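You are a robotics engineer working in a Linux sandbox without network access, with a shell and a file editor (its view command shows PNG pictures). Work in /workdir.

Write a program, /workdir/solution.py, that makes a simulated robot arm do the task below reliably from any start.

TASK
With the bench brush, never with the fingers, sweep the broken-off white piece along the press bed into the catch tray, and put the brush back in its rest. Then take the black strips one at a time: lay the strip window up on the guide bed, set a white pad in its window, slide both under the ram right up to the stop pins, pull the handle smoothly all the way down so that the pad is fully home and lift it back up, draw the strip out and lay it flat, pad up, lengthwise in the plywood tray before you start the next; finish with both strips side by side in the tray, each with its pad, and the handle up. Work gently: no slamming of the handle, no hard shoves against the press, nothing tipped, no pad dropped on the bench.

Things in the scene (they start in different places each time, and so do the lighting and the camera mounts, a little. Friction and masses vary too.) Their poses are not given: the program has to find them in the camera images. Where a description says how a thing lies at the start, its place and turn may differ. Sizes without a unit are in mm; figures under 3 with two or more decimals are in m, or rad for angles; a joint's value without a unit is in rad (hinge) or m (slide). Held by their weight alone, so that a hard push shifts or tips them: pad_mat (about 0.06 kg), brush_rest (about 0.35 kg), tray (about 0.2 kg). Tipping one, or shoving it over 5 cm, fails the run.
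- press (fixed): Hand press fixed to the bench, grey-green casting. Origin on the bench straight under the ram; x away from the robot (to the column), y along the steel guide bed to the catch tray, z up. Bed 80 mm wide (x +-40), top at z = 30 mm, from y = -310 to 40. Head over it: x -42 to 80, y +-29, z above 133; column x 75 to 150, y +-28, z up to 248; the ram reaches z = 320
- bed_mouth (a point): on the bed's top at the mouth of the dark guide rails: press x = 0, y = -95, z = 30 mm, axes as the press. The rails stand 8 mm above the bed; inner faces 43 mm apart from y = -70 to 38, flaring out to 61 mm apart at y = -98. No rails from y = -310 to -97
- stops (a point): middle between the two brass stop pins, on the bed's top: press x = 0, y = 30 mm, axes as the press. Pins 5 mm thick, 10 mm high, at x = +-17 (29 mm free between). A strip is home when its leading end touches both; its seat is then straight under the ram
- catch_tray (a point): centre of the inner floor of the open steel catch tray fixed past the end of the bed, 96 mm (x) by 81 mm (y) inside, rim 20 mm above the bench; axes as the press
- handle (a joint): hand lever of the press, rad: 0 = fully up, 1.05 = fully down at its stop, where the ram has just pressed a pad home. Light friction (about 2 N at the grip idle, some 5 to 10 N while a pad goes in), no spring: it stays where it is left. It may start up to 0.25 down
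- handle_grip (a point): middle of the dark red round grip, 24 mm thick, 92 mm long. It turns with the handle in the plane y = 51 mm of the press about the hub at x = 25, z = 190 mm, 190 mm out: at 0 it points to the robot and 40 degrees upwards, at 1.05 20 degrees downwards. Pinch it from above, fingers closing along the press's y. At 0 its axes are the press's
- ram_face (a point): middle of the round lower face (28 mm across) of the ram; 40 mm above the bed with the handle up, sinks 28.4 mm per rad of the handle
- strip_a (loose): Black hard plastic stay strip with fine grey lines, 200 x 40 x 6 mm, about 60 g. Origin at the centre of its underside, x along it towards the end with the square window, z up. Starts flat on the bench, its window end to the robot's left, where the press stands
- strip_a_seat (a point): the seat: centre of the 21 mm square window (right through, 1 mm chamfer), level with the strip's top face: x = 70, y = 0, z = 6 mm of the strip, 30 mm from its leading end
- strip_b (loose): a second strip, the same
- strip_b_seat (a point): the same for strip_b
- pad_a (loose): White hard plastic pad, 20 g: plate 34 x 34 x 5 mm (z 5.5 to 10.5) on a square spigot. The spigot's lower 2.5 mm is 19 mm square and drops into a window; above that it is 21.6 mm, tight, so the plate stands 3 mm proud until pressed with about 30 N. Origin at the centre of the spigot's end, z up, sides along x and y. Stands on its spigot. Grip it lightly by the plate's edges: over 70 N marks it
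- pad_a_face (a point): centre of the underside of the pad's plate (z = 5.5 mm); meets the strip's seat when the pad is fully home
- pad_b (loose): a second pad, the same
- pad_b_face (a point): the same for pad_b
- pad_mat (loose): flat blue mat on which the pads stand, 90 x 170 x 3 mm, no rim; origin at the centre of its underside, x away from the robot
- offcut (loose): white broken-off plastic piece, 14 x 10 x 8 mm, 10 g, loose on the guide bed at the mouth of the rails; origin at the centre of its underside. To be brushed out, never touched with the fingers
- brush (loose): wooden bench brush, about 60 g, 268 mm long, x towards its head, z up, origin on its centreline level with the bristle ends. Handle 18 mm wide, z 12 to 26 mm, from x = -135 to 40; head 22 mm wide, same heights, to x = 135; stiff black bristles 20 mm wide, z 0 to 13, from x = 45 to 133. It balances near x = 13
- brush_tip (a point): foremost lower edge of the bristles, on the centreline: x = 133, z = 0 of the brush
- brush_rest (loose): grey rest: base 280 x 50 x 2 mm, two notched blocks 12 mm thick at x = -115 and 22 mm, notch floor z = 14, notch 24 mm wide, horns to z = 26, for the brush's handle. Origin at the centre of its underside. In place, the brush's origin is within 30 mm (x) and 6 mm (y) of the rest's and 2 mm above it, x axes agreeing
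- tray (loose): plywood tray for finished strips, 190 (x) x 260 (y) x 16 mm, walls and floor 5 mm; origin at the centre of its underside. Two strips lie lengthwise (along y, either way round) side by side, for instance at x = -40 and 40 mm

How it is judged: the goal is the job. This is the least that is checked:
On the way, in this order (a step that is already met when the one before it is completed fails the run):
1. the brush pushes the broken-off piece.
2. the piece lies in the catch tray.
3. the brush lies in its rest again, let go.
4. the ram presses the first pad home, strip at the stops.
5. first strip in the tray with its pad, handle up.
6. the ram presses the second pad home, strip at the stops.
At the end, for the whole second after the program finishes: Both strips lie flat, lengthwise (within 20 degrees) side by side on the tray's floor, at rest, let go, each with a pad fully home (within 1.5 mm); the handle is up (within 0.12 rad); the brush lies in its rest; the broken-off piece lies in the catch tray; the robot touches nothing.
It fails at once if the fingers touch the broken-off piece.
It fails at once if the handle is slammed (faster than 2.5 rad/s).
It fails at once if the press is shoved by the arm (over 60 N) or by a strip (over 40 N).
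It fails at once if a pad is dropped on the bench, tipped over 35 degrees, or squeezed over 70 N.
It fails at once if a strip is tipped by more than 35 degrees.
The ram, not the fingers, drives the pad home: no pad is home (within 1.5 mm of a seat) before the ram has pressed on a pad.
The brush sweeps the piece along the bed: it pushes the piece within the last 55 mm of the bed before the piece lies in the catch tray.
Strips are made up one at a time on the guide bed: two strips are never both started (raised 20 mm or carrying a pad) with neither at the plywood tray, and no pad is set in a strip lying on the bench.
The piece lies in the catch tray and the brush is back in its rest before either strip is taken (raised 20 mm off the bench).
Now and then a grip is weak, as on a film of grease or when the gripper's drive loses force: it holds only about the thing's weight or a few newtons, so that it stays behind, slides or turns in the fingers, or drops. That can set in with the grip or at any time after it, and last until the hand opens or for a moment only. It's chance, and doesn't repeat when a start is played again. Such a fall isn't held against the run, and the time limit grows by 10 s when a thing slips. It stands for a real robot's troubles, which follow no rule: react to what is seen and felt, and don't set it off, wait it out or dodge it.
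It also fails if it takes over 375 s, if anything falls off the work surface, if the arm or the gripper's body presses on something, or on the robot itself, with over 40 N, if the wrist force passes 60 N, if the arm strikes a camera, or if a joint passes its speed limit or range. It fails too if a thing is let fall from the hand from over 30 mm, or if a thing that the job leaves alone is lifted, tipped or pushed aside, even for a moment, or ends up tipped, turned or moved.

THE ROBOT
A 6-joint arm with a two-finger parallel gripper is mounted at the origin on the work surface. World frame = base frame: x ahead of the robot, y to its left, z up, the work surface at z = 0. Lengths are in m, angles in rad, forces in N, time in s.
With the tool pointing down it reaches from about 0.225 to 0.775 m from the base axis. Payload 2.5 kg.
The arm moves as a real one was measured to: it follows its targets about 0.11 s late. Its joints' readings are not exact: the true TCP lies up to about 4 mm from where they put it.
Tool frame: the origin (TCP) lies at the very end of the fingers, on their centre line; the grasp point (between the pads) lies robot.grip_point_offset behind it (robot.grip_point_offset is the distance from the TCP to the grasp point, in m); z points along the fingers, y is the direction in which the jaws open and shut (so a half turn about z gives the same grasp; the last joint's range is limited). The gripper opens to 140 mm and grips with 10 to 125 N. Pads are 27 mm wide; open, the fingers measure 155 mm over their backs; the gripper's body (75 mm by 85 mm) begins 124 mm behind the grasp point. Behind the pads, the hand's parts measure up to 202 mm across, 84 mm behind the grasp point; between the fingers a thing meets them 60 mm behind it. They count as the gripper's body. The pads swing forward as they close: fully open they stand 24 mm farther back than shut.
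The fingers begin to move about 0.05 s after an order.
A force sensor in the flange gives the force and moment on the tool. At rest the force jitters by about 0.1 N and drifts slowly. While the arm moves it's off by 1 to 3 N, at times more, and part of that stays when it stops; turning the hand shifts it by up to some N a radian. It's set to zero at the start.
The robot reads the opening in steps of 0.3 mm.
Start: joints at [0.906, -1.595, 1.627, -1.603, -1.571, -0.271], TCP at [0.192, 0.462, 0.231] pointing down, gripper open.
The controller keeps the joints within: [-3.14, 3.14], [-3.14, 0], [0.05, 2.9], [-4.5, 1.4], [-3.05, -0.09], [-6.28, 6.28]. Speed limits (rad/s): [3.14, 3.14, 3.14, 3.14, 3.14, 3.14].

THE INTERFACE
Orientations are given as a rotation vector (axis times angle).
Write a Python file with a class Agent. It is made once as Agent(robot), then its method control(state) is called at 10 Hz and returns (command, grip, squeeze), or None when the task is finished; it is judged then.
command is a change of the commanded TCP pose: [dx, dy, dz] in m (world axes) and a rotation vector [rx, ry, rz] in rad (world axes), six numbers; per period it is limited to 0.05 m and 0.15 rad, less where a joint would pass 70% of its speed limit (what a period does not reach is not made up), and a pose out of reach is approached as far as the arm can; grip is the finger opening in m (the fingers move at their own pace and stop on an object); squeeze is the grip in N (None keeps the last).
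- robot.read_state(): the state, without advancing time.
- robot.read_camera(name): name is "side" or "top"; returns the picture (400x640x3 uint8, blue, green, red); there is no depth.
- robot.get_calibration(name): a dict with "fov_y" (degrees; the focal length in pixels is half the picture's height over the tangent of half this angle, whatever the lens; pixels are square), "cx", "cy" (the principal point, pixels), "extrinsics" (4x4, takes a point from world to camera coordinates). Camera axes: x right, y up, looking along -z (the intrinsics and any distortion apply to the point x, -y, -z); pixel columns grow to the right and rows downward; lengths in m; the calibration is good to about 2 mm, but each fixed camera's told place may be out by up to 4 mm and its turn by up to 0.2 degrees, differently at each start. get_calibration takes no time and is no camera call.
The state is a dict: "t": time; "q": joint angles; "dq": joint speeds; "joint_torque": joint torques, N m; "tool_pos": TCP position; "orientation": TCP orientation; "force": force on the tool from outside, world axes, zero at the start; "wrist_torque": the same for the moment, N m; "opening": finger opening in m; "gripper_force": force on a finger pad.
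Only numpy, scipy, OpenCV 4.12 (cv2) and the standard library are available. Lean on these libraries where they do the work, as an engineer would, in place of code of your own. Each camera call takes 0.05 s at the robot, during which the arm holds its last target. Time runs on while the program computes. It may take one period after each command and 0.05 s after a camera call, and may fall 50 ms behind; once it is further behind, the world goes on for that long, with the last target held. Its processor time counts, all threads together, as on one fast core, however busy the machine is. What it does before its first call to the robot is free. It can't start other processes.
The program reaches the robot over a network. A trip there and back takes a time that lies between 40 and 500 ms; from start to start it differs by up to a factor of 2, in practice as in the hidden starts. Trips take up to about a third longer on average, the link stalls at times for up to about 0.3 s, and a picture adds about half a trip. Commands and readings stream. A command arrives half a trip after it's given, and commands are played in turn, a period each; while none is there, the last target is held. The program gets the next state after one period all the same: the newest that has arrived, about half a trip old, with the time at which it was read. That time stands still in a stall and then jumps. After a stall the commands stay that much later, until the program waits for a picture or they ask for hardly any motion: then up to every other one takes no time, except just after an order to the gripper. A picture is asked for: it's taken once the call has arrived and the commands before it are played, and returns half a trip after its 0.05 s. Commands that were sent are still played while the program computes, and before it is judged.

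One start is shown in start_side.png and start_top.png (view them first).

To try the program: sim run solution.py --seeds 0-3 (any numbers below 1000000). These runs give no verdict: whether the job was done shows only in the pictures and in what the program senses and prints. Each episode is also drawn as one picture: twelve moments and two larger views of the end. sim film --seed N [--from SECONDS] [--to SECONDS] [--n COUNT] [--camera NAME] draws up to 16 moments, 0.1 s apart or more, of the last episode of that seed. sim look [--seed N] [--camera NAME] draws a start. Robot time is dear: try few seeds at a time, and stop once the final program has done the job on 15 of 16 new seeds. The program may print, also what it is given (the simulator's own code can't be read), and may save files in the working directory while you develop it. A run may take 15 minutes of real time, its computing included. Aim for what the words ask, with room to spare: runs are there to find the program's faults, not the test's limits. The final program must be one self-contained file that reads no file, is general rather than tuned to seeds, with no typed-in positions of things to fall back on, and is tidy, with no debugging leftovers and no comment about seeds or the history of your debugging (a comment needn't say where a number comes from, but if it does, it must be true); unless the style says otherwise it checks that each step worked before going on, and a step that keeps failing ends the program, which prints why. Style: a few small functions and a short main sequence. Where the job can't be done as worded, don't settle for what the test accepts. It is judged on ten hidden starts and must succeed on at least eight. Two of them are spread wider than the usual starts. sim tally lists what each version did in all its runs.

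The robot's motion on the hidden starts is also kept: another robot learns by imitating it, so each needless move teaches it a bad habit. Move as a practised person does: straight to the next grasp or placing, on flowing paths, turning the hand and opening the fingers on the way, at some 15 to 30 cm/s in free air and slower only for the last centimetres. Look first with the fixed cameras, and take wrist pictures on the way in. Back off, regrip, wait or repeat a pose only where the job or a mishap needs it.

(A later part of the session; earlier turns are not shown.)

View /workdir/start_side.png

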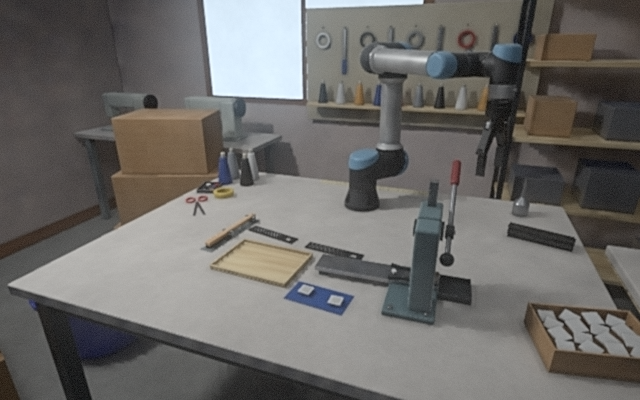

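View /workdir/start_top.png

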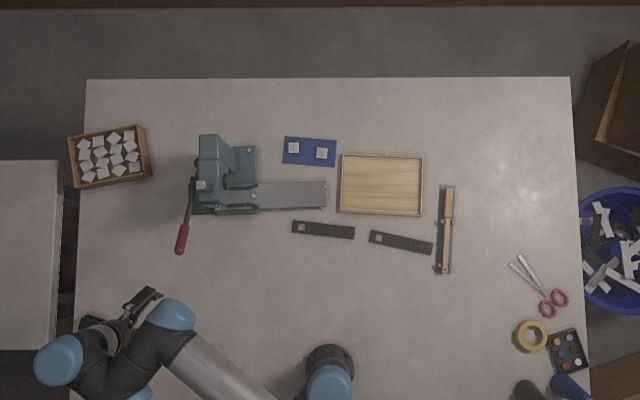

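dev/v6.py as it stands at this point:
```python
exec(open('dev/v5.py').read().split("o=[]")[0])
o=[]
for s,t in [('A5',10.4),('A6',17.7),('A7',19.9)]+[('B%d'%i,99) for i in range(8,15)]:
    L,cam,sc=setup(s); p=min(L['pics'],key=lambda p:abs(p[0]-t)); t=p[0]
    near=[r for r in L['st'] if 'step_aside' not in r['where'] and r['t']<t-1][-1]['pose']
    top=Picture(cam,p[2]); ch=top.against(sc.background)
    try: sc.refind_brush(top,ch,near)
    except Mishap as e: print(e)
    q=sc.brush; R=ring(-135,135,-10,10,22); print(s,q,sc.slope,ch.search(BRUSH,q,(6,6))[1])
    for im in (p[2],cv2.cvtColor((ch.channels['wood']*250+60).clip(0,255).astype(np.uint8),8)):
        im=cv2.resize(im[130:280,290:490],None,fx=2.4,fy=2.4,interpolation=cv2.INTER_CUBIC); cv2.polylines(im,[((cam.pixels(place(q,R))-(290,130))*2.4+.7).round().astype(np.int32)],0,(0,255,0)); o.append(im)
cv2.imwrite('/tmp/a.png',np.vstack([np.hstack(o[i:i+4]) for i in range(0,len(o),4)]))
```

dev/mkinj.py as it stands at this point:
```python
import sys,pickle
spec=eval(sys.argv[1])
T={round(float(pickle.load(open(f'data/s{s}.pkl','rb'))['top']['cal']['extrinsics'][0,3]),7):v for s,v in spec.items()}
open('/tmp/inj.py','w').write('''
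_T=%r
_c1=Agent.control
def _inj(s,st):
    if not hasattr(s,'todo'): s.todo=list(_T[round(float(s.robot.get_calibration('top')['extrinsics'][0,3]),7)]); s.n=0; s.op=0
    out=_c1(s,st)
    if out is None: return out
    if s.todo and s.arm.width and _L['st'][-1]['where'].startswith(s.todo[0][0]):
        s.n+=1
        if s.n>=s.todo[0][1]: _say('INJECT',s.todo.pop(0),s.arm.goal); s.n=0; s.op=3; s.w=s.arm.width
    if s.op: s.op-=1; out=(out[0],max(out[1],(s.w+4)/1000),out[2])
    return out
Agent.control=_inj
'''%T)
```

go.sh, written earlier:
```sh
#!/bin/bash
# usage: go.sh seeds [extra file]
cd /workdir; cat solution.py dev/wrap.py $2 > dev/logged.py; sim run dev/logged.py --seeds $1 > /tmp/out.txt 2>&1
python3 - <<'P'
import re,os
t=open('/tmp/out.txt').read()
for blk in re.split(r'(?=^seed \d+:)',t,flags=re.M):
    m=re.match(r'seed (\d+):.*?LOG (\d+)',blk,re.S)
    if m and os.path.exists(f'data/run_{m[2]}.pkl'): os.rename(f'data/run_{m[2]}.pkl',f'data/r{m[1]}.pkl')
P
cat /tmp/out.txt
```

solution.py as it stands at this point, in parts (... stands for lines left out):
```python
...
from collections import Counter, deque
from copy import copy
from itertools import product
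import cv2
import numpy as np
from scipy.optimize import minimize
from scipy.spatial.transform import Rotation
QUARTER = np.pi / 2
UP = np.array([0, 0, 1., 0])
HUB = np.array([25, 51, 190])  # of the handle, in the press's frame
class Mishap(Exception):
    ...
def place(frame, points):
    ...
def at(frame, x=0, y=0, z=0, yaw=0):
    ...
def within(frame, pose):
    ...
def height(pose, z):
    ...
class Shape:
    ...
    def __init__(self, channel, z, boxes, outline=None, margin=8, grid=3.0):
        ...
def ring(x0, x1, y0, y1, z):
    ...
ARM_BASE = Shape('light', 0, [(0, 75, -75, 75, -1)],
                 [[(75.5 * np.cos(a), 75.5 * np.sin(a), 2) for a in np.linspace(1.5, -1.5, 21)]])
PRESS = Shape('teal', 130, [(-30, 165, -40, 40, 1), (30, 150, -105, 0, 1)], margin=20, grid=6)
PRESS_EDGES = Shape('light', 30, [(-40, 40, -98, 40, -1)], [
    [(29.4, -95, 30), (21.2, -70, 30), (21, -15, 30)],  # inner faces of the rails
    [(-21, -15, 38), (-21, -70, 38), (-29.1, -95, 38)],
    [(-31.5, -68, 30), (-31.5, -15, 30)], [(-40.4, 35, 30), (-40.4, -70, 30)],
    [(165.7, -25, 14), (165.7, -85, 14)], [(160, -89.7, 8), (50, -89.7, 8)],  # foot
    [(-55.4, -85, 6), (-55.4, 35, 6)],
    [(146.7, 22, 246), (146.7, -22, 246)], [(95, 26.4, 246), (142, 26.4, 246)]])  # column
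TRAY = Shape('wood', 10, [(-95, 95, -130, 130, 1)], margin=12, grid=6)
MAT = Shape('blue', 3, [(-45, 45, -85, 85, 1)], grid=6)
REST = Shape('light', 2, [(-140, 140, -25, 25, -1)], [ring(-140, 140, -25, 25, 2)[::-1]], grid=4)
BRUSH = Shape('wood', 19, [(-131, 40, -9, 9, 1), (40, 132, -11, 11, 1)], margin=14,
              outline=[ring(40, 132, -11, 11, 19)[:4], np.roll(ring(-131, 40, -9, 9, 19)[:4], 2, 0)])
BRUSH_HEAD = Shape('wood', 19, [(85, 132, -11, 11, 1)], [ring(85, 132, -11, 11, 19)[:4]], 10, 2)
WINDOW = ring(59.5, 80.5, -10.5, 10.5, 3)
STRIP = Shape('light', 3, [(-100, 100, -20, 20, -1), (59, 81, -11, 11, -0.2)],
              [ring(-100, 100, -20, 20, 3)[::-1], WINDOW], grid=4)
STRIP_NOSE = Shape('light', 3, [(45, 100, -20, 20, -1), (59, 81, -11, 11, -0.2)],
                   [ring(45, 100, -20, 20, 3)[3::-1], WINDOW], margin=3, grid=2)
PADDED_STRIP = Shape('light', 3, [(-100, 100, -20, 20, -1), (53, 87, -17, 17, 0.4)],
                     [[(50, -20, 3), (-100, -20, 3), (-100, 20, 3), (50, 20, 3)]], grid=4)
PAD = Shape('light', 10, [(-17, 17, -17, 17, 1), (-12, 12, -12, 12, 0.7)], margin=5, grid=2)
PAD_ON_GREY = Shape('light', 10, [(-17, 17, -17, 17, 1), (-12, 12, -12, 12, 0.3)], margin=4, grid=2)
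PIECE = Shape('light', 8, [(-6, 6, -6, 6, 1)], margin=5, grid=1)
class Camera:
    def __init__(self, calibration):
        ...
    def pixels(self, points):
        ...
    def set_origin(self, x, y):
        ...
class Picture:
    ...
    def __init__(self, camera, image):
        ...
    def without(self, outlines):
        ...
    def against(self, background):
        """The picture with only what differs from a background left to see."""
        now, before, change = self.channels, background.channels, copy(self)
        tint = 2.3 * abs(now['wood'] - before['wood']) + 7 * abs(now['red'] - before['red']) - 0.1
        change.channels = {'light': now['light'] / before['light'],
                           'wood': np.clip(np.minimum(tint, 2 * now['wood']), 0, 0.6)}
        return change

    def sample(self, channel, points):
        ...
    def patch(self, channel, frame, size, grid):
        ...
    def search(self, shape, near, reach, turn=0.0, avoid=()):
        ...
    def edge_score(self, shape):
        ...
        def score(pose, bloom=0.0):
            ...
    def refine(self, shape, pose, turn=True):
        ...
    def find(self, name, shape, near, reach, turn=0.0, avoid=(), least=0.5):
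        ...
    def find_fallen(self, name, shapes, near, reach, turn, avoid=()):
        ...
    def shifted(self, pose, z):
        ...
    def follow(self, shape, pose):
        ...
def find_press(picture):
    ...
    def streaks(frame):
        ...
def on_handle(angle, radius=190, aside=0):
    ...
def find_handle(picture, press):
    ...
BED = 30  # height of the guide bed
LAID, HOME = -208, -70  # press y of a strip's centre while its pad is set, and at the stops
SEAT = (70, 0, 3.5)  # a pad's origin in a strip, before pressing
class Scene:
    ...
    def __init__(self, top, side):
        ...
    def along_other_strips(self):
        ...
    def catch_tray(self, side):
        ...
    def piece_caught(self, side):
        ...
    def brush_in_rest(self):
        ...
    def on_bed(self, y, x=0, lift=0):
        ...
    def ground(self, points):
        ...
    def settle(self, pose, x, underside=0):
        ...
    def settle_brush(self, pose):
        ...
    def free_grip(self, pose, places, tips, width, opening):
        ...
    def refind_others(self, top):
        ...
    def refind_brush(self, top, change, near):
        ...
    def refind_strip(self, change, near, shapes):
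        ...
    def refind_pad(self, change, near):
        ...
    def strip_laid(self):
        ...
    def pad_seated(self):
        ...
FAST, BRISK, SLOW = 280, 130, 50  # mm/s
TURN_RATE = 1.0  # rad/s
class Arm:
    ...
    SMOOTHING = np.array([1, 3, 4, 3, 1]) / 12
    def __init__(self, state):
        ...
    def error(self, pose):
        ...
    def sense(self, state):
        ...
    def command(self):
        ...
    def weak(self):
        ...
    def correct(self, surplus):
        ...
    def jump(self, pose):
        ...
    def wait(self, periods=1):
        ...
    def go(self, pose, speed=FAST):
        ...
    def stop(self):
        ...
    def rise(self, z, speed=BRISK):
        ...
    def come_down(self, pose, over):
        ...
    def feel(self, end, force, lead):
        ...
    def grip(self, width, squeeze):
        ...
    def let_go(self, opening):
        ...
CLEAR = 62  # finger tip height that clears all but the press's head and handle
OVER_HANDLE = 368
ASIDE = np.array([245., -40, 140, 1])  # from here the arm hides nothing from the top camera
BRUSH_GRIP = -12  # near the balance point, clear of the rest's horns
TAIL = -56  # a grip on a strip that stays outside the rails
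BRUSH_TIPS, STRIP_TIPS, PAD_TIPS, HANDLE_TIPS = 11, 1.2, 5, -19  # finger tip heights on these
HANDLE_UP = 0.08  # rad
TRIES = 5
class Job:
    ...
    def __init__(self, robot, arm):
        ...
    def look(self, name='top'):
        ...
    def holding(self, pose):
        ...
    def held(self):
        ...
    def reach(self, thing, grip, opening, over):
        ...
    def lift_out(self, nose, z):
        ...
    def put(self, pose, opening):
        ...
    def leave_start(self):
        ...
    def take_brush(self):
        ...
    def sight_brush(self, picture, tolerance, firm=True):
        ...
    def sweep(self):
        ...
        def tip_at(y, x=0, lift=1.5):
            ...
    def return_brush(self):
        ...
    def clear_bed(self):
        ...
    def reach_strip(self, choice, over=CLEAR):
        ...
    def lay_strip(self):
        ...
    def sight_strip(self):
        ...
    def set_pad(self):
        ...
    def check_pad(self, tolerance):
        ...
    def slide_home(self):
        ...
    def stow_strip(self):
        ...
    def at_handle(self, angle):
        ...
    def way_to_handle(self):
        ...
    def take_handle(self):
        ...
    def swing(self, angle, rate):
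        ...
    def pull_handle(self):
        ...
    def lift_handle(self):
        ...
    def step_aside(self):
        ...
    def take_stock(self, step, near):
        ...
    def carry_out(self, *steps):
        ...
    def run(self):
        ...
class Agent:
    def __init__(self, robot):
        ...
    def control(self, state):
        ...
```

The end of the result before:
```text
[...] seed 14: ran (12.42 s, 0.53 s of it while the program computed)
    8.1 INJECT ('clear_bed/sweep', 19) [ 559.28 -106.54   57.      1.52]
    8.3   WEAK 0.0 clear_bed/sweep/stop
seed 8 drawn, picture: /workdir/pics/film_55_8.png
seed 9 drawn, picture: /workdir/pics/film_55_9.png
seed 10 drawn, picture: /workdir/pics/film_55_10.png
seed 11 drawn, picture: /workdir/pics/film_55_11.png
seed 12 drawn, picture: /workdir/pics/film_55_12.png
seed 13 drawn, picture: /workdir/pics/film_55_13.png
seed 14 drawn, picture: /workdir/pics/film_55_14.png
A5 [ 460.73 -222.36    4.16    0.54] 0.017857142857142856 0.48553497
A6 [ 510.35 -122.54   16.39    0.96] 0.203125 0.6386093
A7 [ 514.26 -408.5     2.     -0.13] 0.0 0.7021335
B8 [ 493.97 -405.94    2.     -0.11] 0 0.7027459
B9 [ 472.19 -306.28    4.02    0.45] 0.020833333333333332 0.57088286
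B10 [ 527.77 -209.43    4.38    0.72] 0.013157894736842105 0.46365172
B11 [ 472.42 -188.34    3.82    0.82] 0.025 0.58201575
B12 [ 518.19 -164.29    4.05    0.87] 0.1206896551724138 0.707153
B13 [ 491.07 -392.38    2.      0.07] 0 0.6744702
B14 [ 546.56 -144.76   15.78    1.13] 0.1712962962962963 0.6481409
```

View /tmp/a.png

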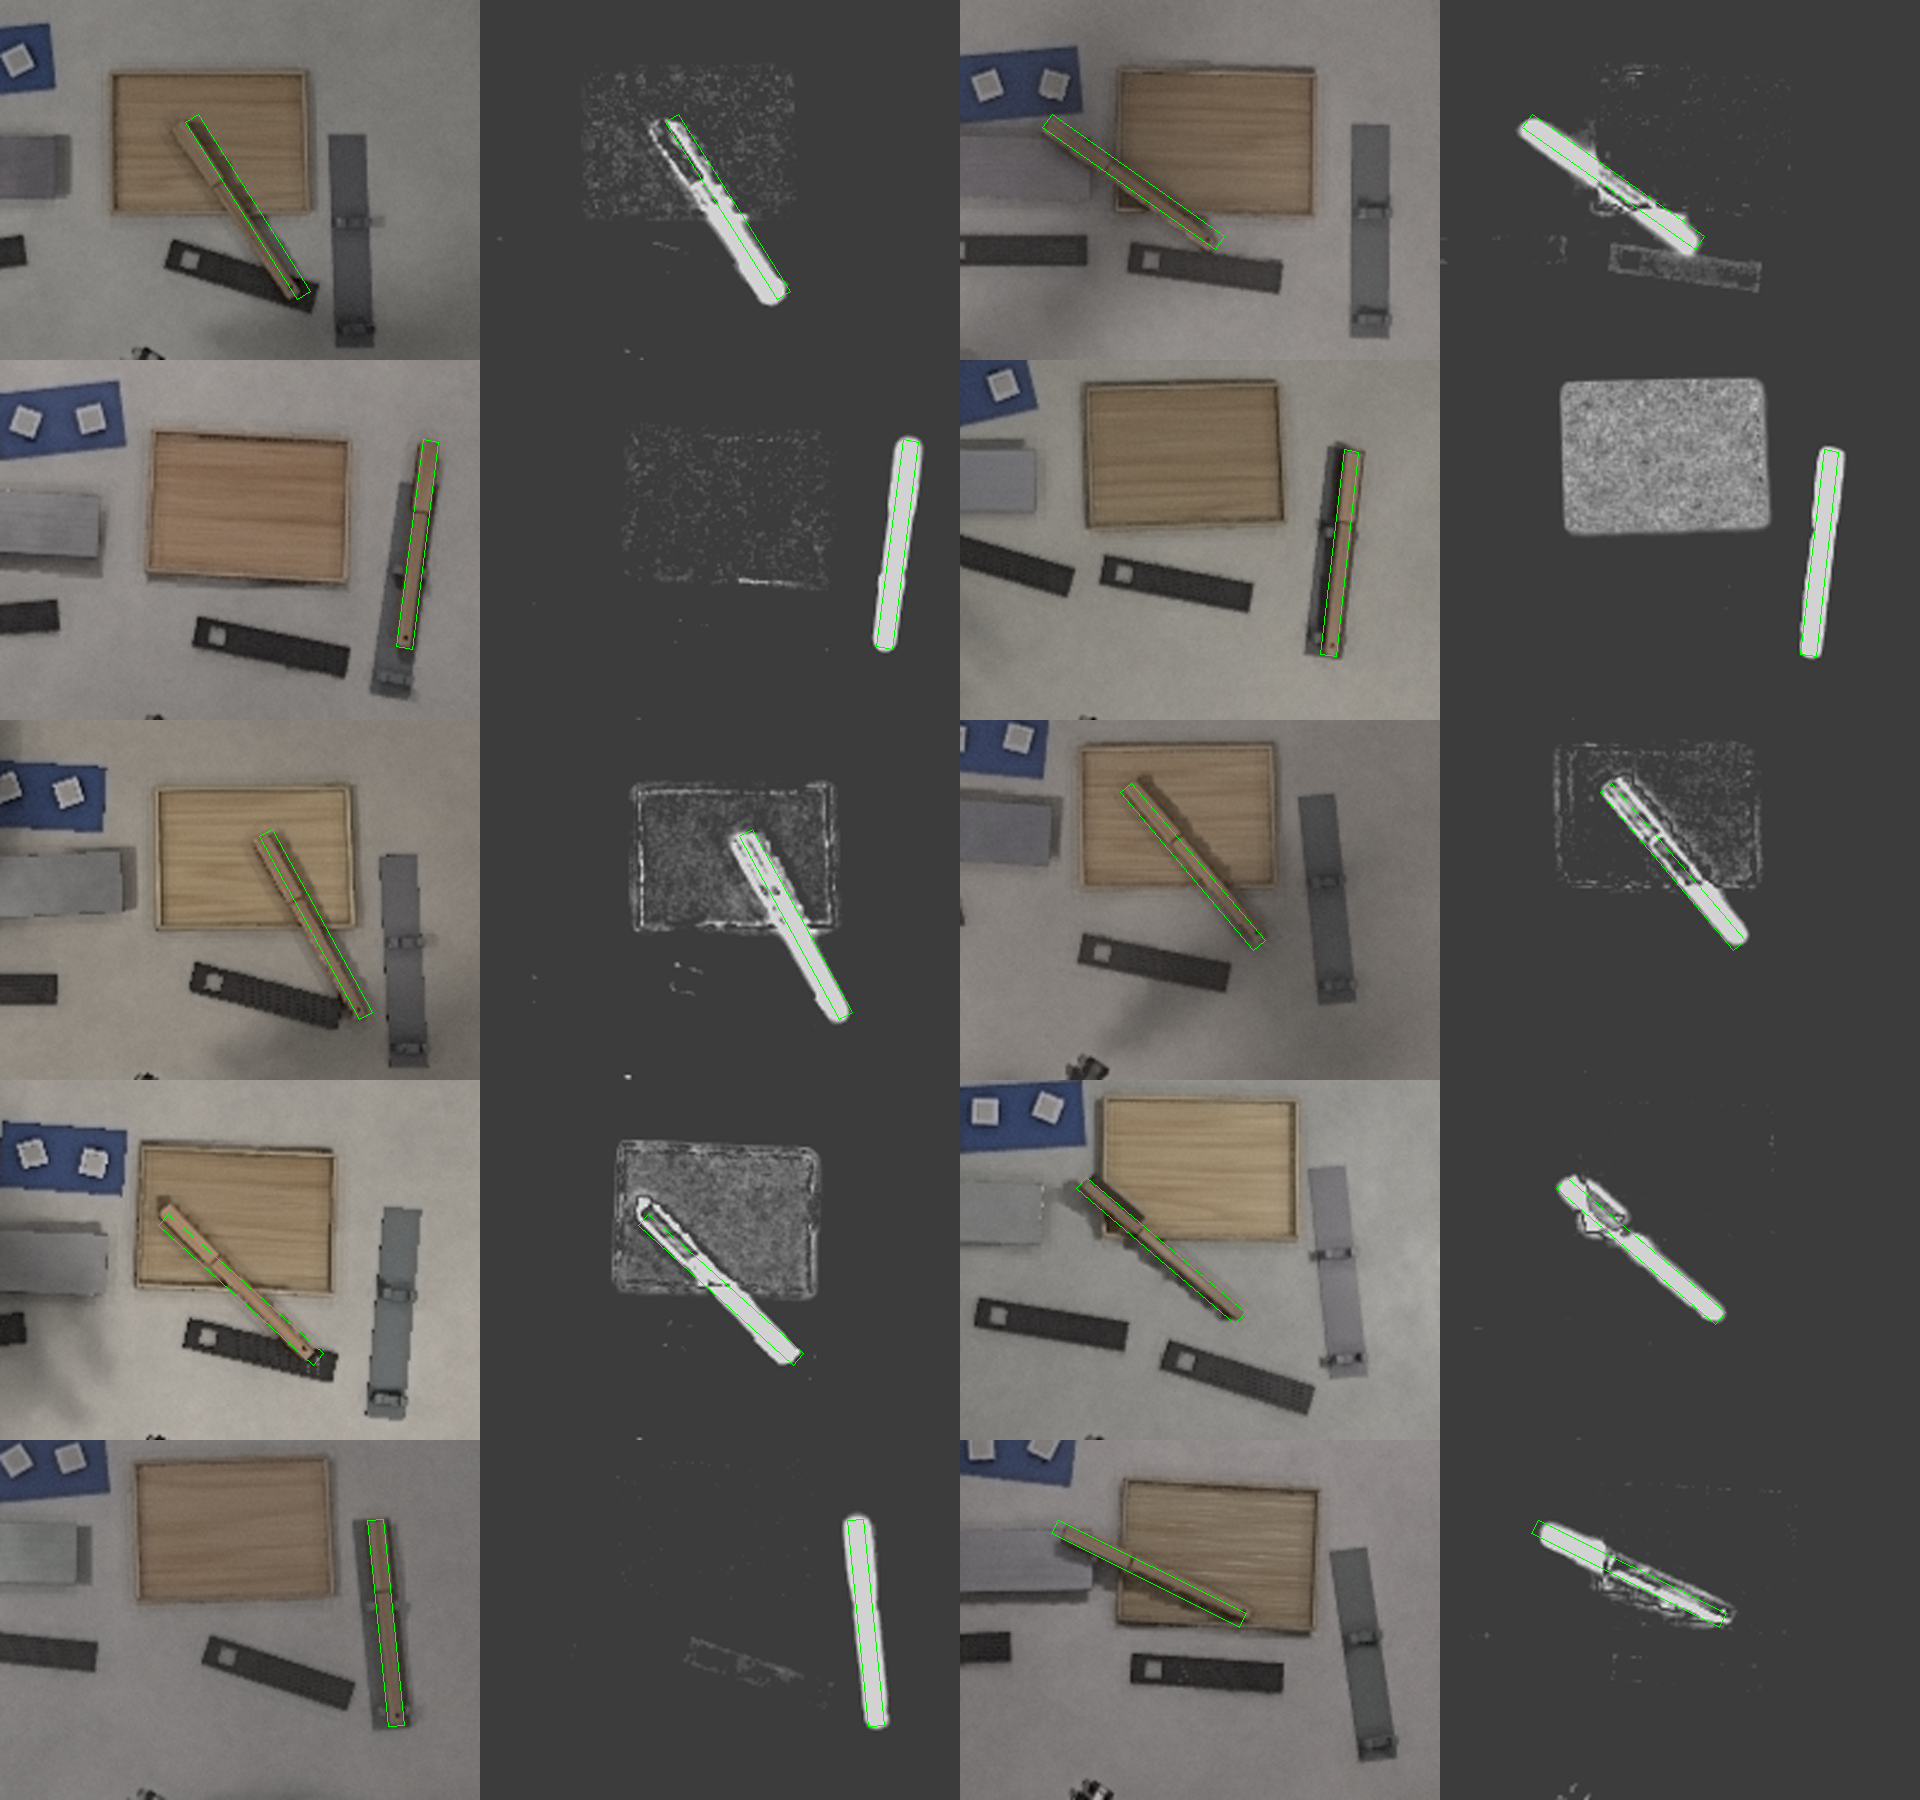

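```bash
cd /workdir; python3 - <<'E'
s=open('solution.py').read()
a="""'wood': np.clip(np.minimum(tint, 2 * now['wood']), 0, 0.6)}"""
assert a in s
s=s.replace(a,"""'wood': np.maximum(now['wood'] - before['wood'], 0) + on_wood}""")
s=s.replace("""        tint = 2.3 * abs(now['wood'] - before['wood']) + 7 * abs(now['red'] - before['red']) - 0.1
""","""        tint = abs(now['wood'] - before['wood']) + 3 * abs(now['red'] - before['red']) - 0.05
        on_wood = np.clip(tint, 0, 0.25) * (np.minimum(now['wood'], before['wood']) > 0.3)
""")
open('solution.py','w').write(s)
E
python3 dev/v6.py
```

View /tmp/a.png

```text
A5 [ 451.99 -215.63    4.02    0.49] 0.020833333333333332 0.60530126
A6 [ 508.75 -122.24   15.95    0.96] 0.20967741935483872 0.7804691
A7 [ 513.73 -408.49    2.     -0.13] 0.0 0.88132536
B8 [ 494.82 -408.47    2.     -0.11] 0 0.85801136
B9 [ 469.7  -306.72    3.93    0.39] 0.022727272727272728 0.683108
B10 [ 534.62 -221.37    4.44    0.72] 0.011904761904761904 0.5290512
B11 [ 475.86 -188.66    2.13    0.75] 0.06111111111111111 0.5900165
B12 [ 518.45 -165.09    4.05    0.86] 0.1206896551724138 0.75897676
B13 [ 491.65 -394.49    2.      0.07] 0 0.8943448
B14 [ 537.55 -152.67   19.44    1.13] 0.11607142857142858 0.7111182
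```

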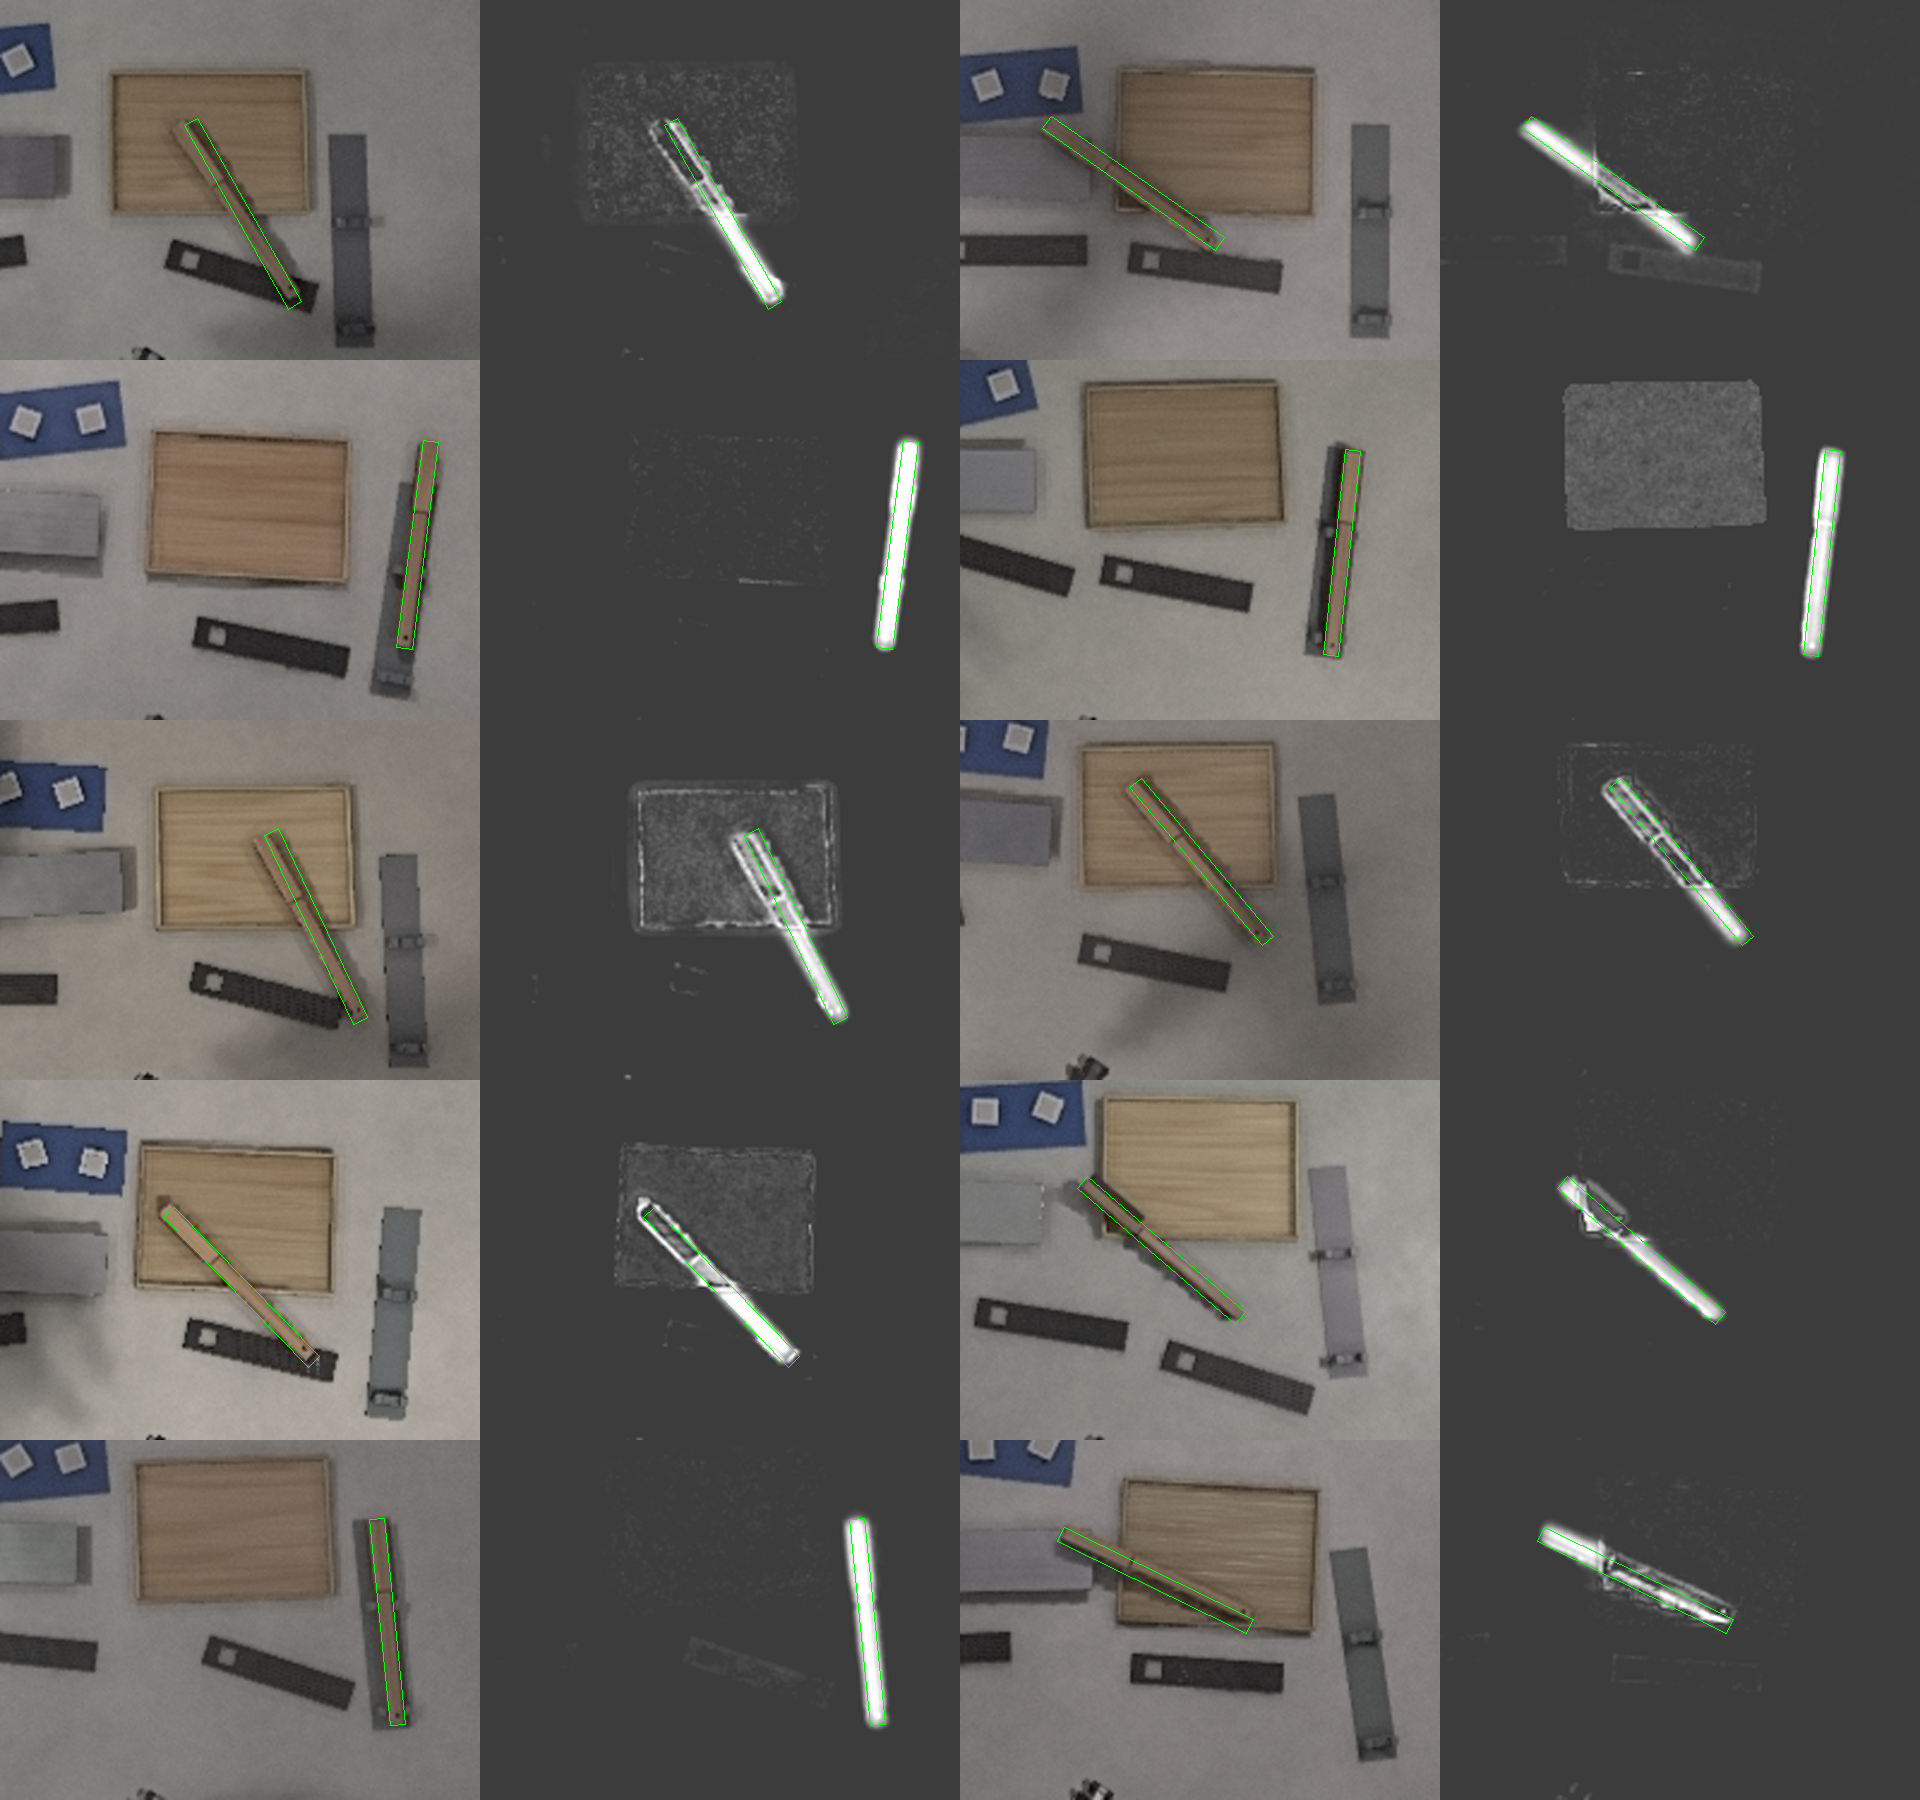

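```bash
cd /workdir; python3 - <<'E'
s=open('solution.py').read()
a=s.index("        tint = abs(");b=s.index("        return change")
s=s[:a]+'''        light = now['light'] / before['light']
        ridge = cv2.GaussianBlur(light, (0, 0), 1) - cv2.GaussianBlur(light, (0, 0), 3)
        shade = cv2.GaussianBlur(np.maximum(0.95 - light, 0), (0, 0), 3)
        on_wood = 3 * ridge + 2 * shade  # wood on wood shows only by its dark flanks
        change.channels = {'light': light, 'wood': np.where(before['wood'] > 0.3, on_wood, now['wood'])}
'''+s[b:]
open('solution.py','w').write(s)
E
python3 dev/v6.py
```

View /tmp/a.png

```text
A5 [ 454.62 -211.46    4.1     0.6 ] 0.019230769230769232 0.656799
A6 [ 506.69 -115.52   17.09    0.96] 0.21875 0.8223807
A7 [ 513.73 -408.49    2.     -0.13] 0.0 0.8813134
B8 [ 494.9  -408.53    2.     -0.11] 0 0.852578
B9 [ 463.6  -301.88    3.82    0.45] 0.025 0.76888925
B10 [ 535.45 -212.83    4.41    0.72] 0.0125 0.73000354
B11 [ 483.37 -180.63    4.16    0.75] 0.017857142857142856 0.63755846
B12 [ 517.69 -164.78    4.05    0.85] 0.1206896551724138 0.8072923
B13 [ 490.92 -394.59    2.      0.07] 0 0.8936742
B14 [ 546.48 -155.39   14.97    1.19] 0.16517857142857142 0.755681
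```

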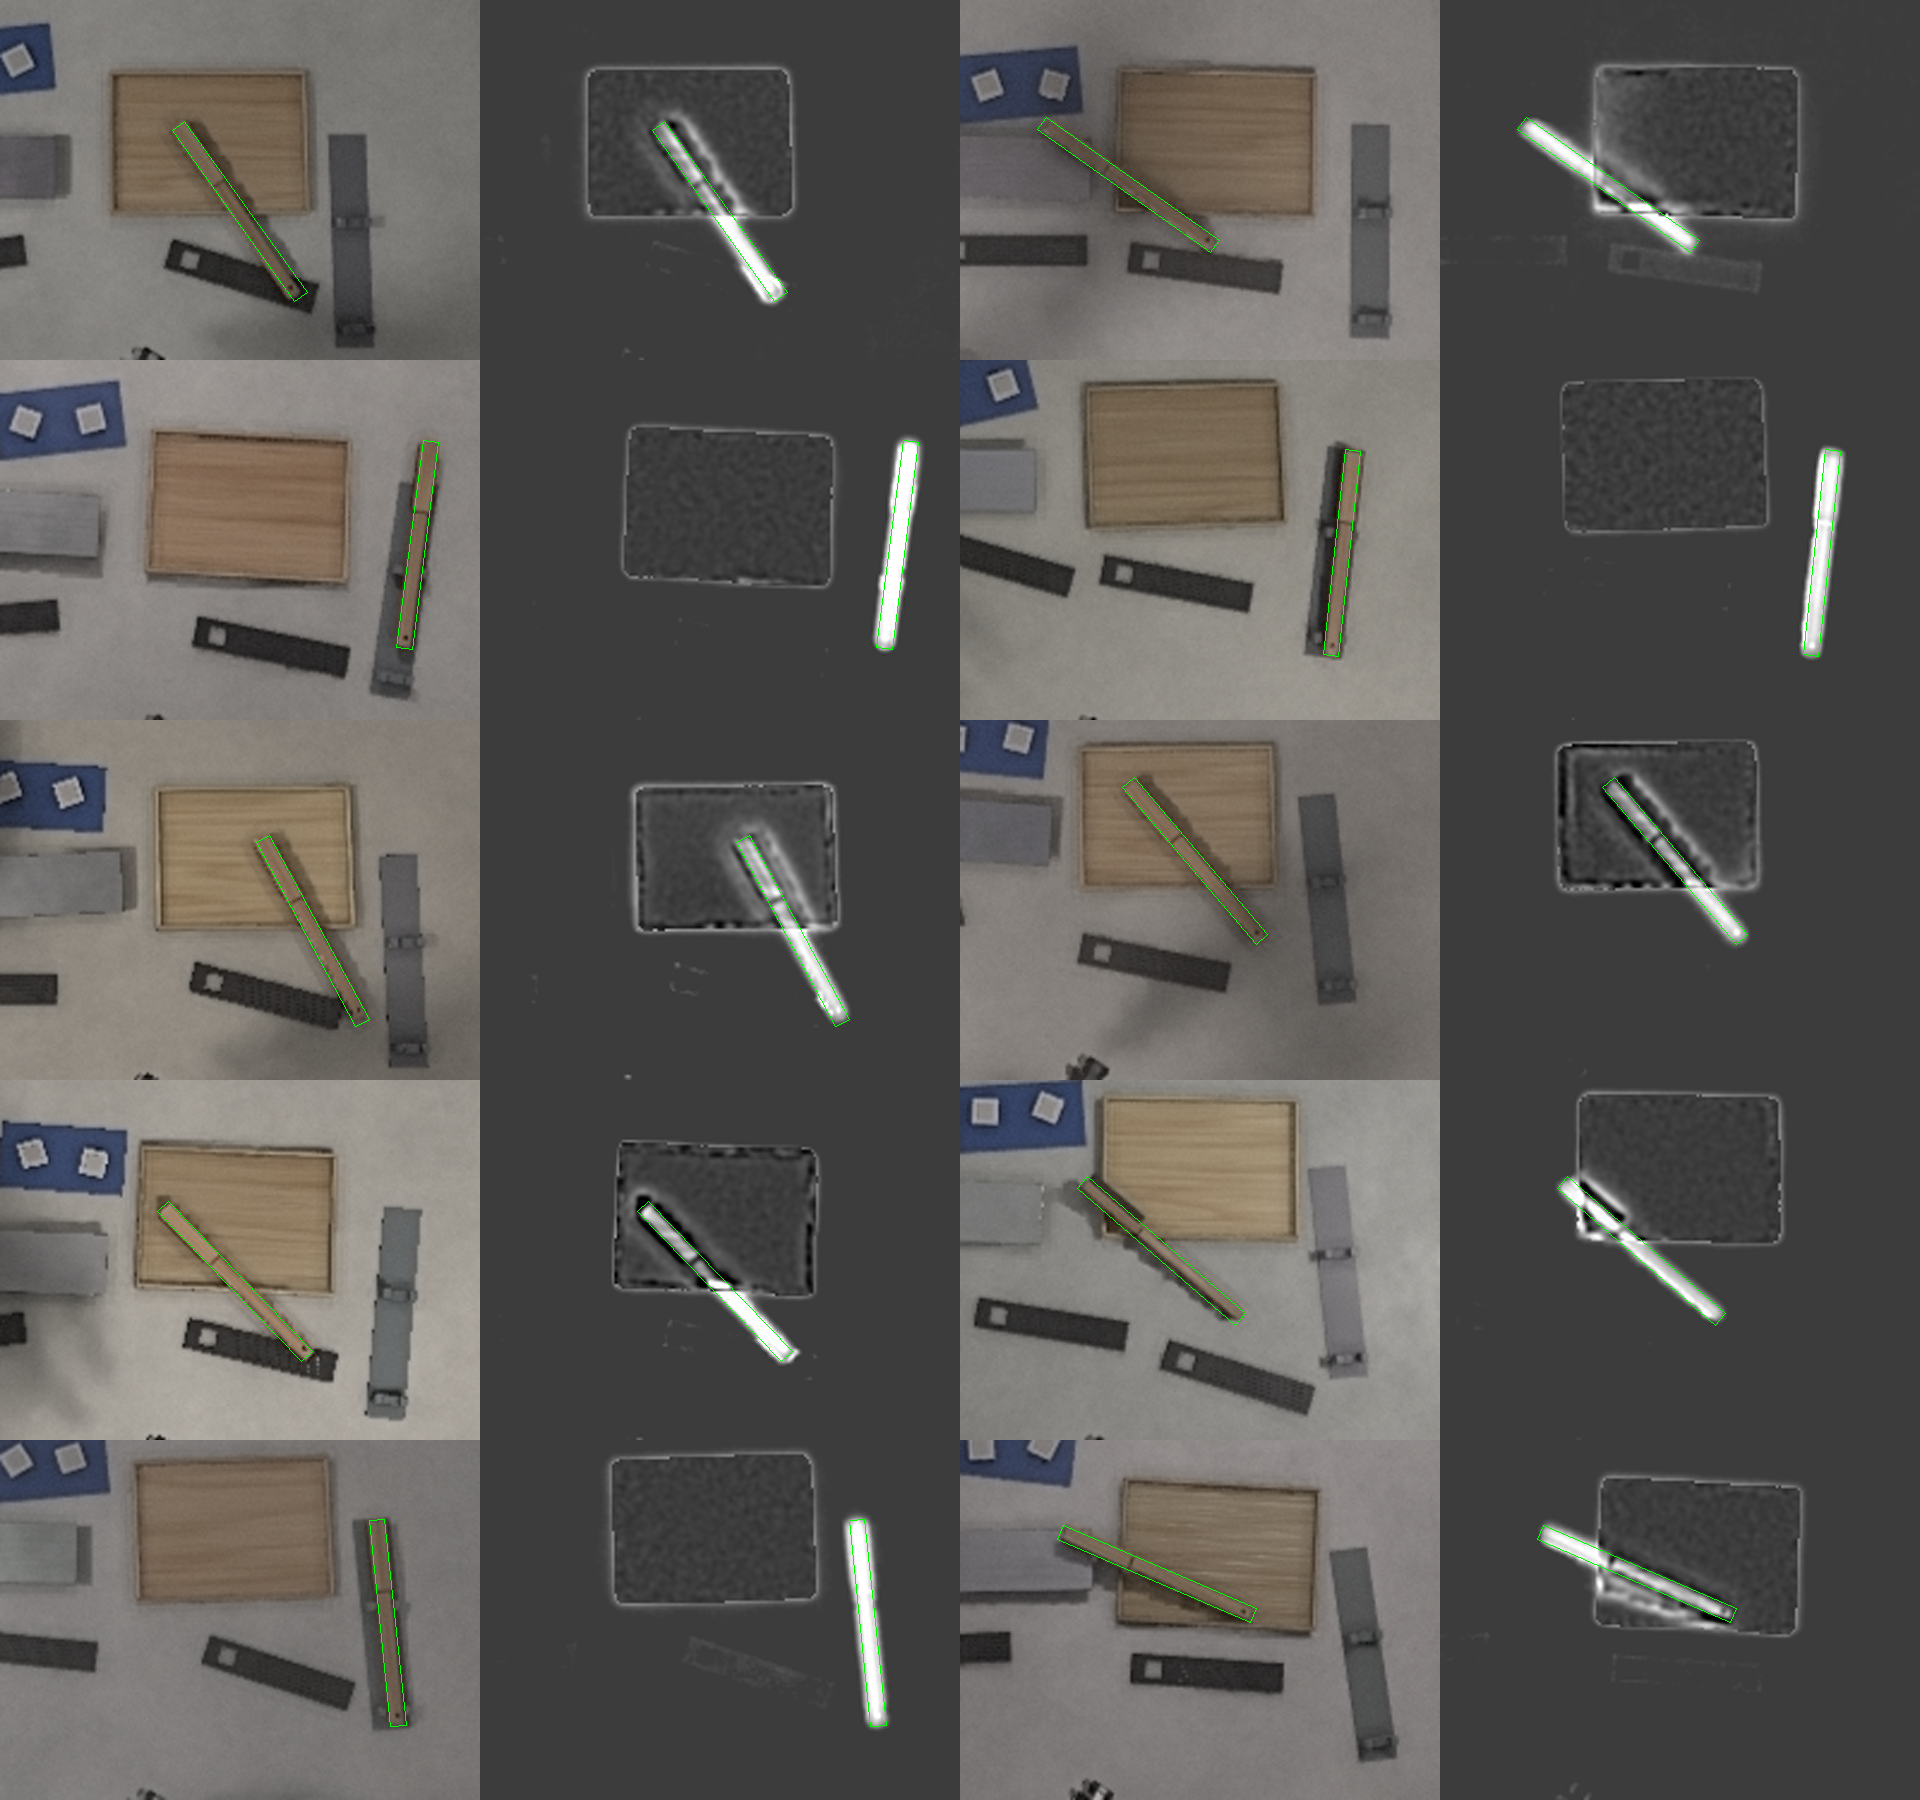

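```bash
cd /workdir; python3 dev/mkinj.py "{5:[('clear_bed/sweep',14),('lay_strip/put',6),('stow_strip/put',3)],6:[('clear_bed/return_brush',7),('pull_handle/swing',8),('lift_handle/swing',8)],9:[('lay_strip/put',10),('set_pad/come_down',8),('stow_strip/put',10)],10:[('lay_strip/put',12),('set_pad/come_down',10),('stow_strip/lift_out',5),('lay_strip/put',3)]}"; dev/go.sh 5,6,9,10 /tmp/inj.py | grep -v -e trim -e 'feel True' -e 'fit TRAY' -e low -e 'fit STRIP 0.9' -e 'fit PAD 0.9' -e '  handle'
```

```text
seed 5: stopped at 70.64 s: the program stopped with an error, or used up its computing time (70.64 s, 0.9 s of it while the program computed)
  peaks (forces smoothed over 0.04 s; joint_speed as a share of its limit): {'wrist_N': 24.94, 'joint_speed': 0.36}
  printed:
    LOG 1799216970825284476
    6.8   fit BRUSH_HEAD 0.78 [-1.85 -1.27  0.    0.  ]
    8.0 INJECT ('clear_bed/sweep', 14) [ 461.53 -150.66   57.      0.87]
    8.2   WEAK 0.0 clear_bed/sweep/go
    clear_bed: it slipped out of the fingers
    10.4   fit STRIP 0.88 [ 0.   -0.12  0.    0.  ]
    10.4   fit BRUSH 0.69 [-92.99 -32.5    0.    -0.36]
    10.4   fit REST 0.82 [ 0.9   1.18  0.   -0.  ]
    10.4   fit BRUSH 0.82 [ 44.02 155.01   4.1    0.6 ]
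    18.8   fit BRUSH_HEAD 0.79 [-2.36 -1.01  0.    0.  ]
    21.3   fit BRUSH_HEAD 0.78 [-2.21  0.34  0.    0.  ]
    25.8   piece 1.02 -8 48
    25.8   fit BRUSH_HEAD 0.72 [ -0.45 -10.08   0.     0.  ]
    33.3 INJECT ('lay_strip/put', 6) [438.12 -58.01  48.2    1.39]
    33.6   WEAK 0.0 lay_strip/put/come_down/go
    lay_strip: it slipped out of the fingers
    43.2   fit STRIP_NOSE 0.77 [0.04 0.46 0.   0.  ]
    66.5 INJECT ('stow_strip/put', 3) [534.19 -13.88  44.2    1.55]
    66.8   WEAK 0.0 stow_strip/put/come_down/go
    stow_strip: it slipped out of the fingers
    69.3   fit PADDED_STRIP 0.88 [75.11 11.16  0.    0.05]
    69.3   fit PADDED_STRIP 0.88 [74.76 12.83 15.    0.05]
    Traceback (most recent call last):
      File "/workdir/dev/logged.py", line 915, in _inj
        out=_c1(s,st)
      File "/workdir/dev/logged.py", line 870, in _control
        if out is None or len(_L['st'])%50==0 or np.linalg.norm(st['force'])>35: _save()
                                                                                 ~~~~~^^
      File "/workdir/dev/logged.py", line 864, in _save
        def _save(): _pk.dump(_L,open('/workdir/data/run_%d.pkl'%_ID,'wb'))
                     ~~~~~~~~^^^^^^^^^^^^^^^^^^^^^^^^^^^^^^^^^^^^^^^^^^^^^^
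    OSError: [Errno 27] File too large
seed 6: stopped at 74.53 s: the program stopped with an error, or used up its computing time (74.53 s, 0.76 s of it while the program computed)
  peaks (forces smoothed over 0.04 s; joint_speed as a share of its limit): {'wrist_N': 34.5, 'joint_speed': 0.61}
  printed:
    LOG 1799216970875014973
    6.8   fit BRUSH_HEAD 0.80 [-1.32  2.39  0.    0.  ]
    9.3   fit BRUSH_HEAD 0.80 [-0.45 -0.1   0.    0.  ]
    13.7   piece 0.48 -6 46
    13.7   fit BRUSH_HEAD 0.63 [-3.18 -6.3   0.    0.  ]
    14.6 INJECT ('clear_bed/return_brush', 7) [ 492.12 -200.94   57.      0.87]
    15.1   WEAK 0.0 clear_bed/return_brush/put/come_down/go
    clear_bed: it slipped out of the fingers
    17.7   fit BRUSH 0.82 [75.35 63.16  0.    0.19]
    17.7   fit REST 0.91 [-5.4   0.54  0.    0.01]
    17.7   fit BRUSH 0.91 [ 40.77 322.21  17.09   0.99]
    31.6   fit STRIP_NOSE 0.73 [ 0.96 -0.74  0.    0.  ]
    44.2 INJECT ('pull_handle/swing', 8) [364.71 294.99 164.55  -0.01]
    44.6   WEAK 0.0 pull_handle/swing
    47.5   feel False left [0. 0. 0.] F [-30.38 -10.75  -5.11] dt 2.4
    pull_handle: the handle did not reach its stop
    57.2 INJECT ('lift_handle/swing', 8) [369.39 293.64 212.2   -0.01]
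    57.6   WEAK 0.0 lift_handle/swing
    lift_handle: it slipped out of the fingers
    stow_strip: the handle is not up
    Traceback (most recent call last):
      File "/workdir/dev/logged.py", line 915, in _inj
        out=_c1(s,st)
      File "/workdir/dev/logged.py", line 870, in _control
        if out is None or len(_L['st'])%50==0 or np.linalg.norm(st['force'])>35: _save()
                                                                                 ~~~~~^^
      File "/workdir/dev/logged.py", line 864, in _save
        def _save(): _pk.dump(_L,open('/workdir/data/run_%d.pkl'%_ID,'wb'))
                     ~~~~~~~~^^^^^^^^^^^^^^^^^^^^^^^^^^^^^^^^^^^^^^^^^^^^^^
    OSError: [Errno 27] File too large
seed 9: stopped at 55.08 s: the program stopped with an error, or used up its computing time (55.08 s, 1.27 s of it while the program computed)
  peaks (forces smoothed over 0.04 s; joint_speed as a share of its limit): {'wrist_N': 35.58, 'joint_speed': 0.31}
  printed:
    LOG 1799216970874823333
    6.8   fit BRUSH_HEAD 0.75 [-2.41  0.56  0.    0.  ]
    9.2   fit BRUSH_HEAD 0.78 [-4.08  1.19  0.    0.  ]
    13.8   piece 0.89 -4 48
    13.8   fit BRUSH_HEAD 0.65 [-6.96  0.7   0.    0.  ]
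    21.7 INJECT ('lay_strip/put', 10) [508.06  -3.61  48.2    1.55]
    22.1   WEAK 0.0 lay_strip/put/come_down/go
    lay_strip: it slipped out of the fingers
    31.2   fit STRIP_NOSE 0.77 [-0.12 -1.38  0.    0.  ]
    32.7 INJECT ('set_pad/come_down', 8) [532.53 113.82  46.03   1.61]
    33.0   WEAK 0.0 set_pad/_feel/feel
    set_pad: it slipped out of the fingers
    35.6   fit PAD 0.48 [-33.96  33.41   0.     0.14]
    35.6   fit PAD 0.48 [-34.5   34.26  10.     0.13]
    set_pad: the fingers closed to 24 mm, not 34 mm
    40.7   fit STRIP 0.88 [  1.48 -14.29   0.    -0.09]
    40.7   fit STRIP 0.88 [  0.9  -12.11  15.    -0.1 ]
    40.7   fit PAD 0.47 [ 13.51 -20.61   0.    -0.36]
    40.7   fit PAD 0.47 [-13.8  -10.6   10.    -0.26]
    set_pad: the fingers closed to 22 mm, not 34 mm
    45.9   fit STRIP 0.86 [ -0.37 -15.72   0.    -0.06]
    45.9   fit STRIP 0.86 [ -1.38 -13.75  15.    -0.06]
    45.9   fit PAD 0.50 [   9.4  -107.42    0.      0.45]
    45.9   fit PAD 0.50 [  22.06 -104.83  -17.      0.45]
    set_pad: the fingers closed to 22 mm, not 34 mm
    51.9   fit PADDED_STRIP 0.53 [50.27 -6.86  0.    0.22]
    51.9   fit PADDED_STRIP 0.53 [50.56 -8.07 -7.2   0.18]
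    51.9   fit PAD 0.49 [-83.06 103.08   0.    -0.35]
    51.9   fit PAD 0.49 [-81.86 104.43  10.    -0.35]
    Traceback (most recent call last):
      File "/workdir/dev/logged.py", line 915, in _inj
        out=_c1(s,st)
      File "/workdir/dev/logged.py", line 870, in _control
        if out is None or len(_L['st'])%50==0 or np.linalg.norm(st['force'])>35: _save()
                                                                                 ~~~~~^^
      File "/workdir/dev/logged.py", line 864, in _save
        def _save(): _pk.dump(_L,open('/workdir/data/run_%d.pkl'%_ID,'wb'))
                     ~~~~~~~~^^^^^^^^^^^^^^^^^^^^^^^^^^^^^^^^^^^^^^^^^^^^^^
    OSError: [Errno 27] File too large
    set_pad: the fingers closed to 24 mm, not 34 mm
    Giving up: the fingers closed to 24 mm, not 34 mm
seed 10: ran (45.22 s, 0.87 s of it while the program computed)
  peaks (forces smoothed over 0.04 s; joint_speed as a share of its limit): {'wrist_N': 24.07, 'joint_speed': 0.29}
  printed:
    LOG 1799216970835865386
    6.9   fit BRUSH_HEAD 0.77 [-6.52 -0.37  0.    0.  ]
    9.5   fit BRUSH_HEAD 0.79 [-6.89 -0.28  0.    0.  ]
    14.1   piece 0.69 -2 58
    14.1   fit BRUSH_HEAD 0.76 [-2.46 -8.33  0.    0.  ]
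    22.2 INJECT ('lay_strip/put', 12) [568.27  76.65  41.5    1.54]
    22.5   WEAK 0.0 lay_strip/put/stop
    lay_strip: it slipped out of the fingers
    25.2   fit STRIP 0.89 [ 0.16  0.1   0.   -0.  ]
    25.2   fit STRIP 0.71 [-50.26  62.87   0.     0.18]
    25.2   fit STRIP 0.71 [-49.87  62.44  -7.     0.18]
    lay_strip: the fingers closed to 36 mm, not 40 mm
    30.3   fit STRIP 0.89 [-0.06  0.    0.    0.  ]
    30.3   fit STRIP 0.76 [ 0.48 -0.07  0.    0.  ]
    30.3   fit STRIP 0.76 [ 1.04 -0.56 -7.    0.01]
    lay_strip: the fingers closed to 36 mm, not 40 mm
    35.5   fit STRIP 0.89 [ 0.04 -0.01  0.   -0.  ]
    35.5   fit STRIP 0.78 [-0.19 -0.09  0.    0.01]
    35.5   fit STRIP 0.78 [ 0.21 -0.67 -7.    0.  ]
    lay_strip: the fingers closed to 36 mm, not 40 mm
    40.7   fit STRIP 0.89 [-0.15  0.05  0.   -0.  ]
    40.7   fit STRIP 0.79 [-0.41  0.03  0.    0.01]
    40.7   fit STRIP 0.79 [-0.02 -0.5  -7.    0.01]
    lay_strip: the fingers closed to 35 mm, not 40 mm
    Giving up: the fingers closed to 35 mm, not 40 mm
seed 5 drawn, picture: /workdir/pics/film_59_5.png
seed 6 drawn, picture: /workdir/pics/film_59_6.png
seed 9 drawn, picture: /workdir/pics/film_59_9.png
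seed 10 drawn, picture: /workdir/pics/film_59_10.png
4 run
```

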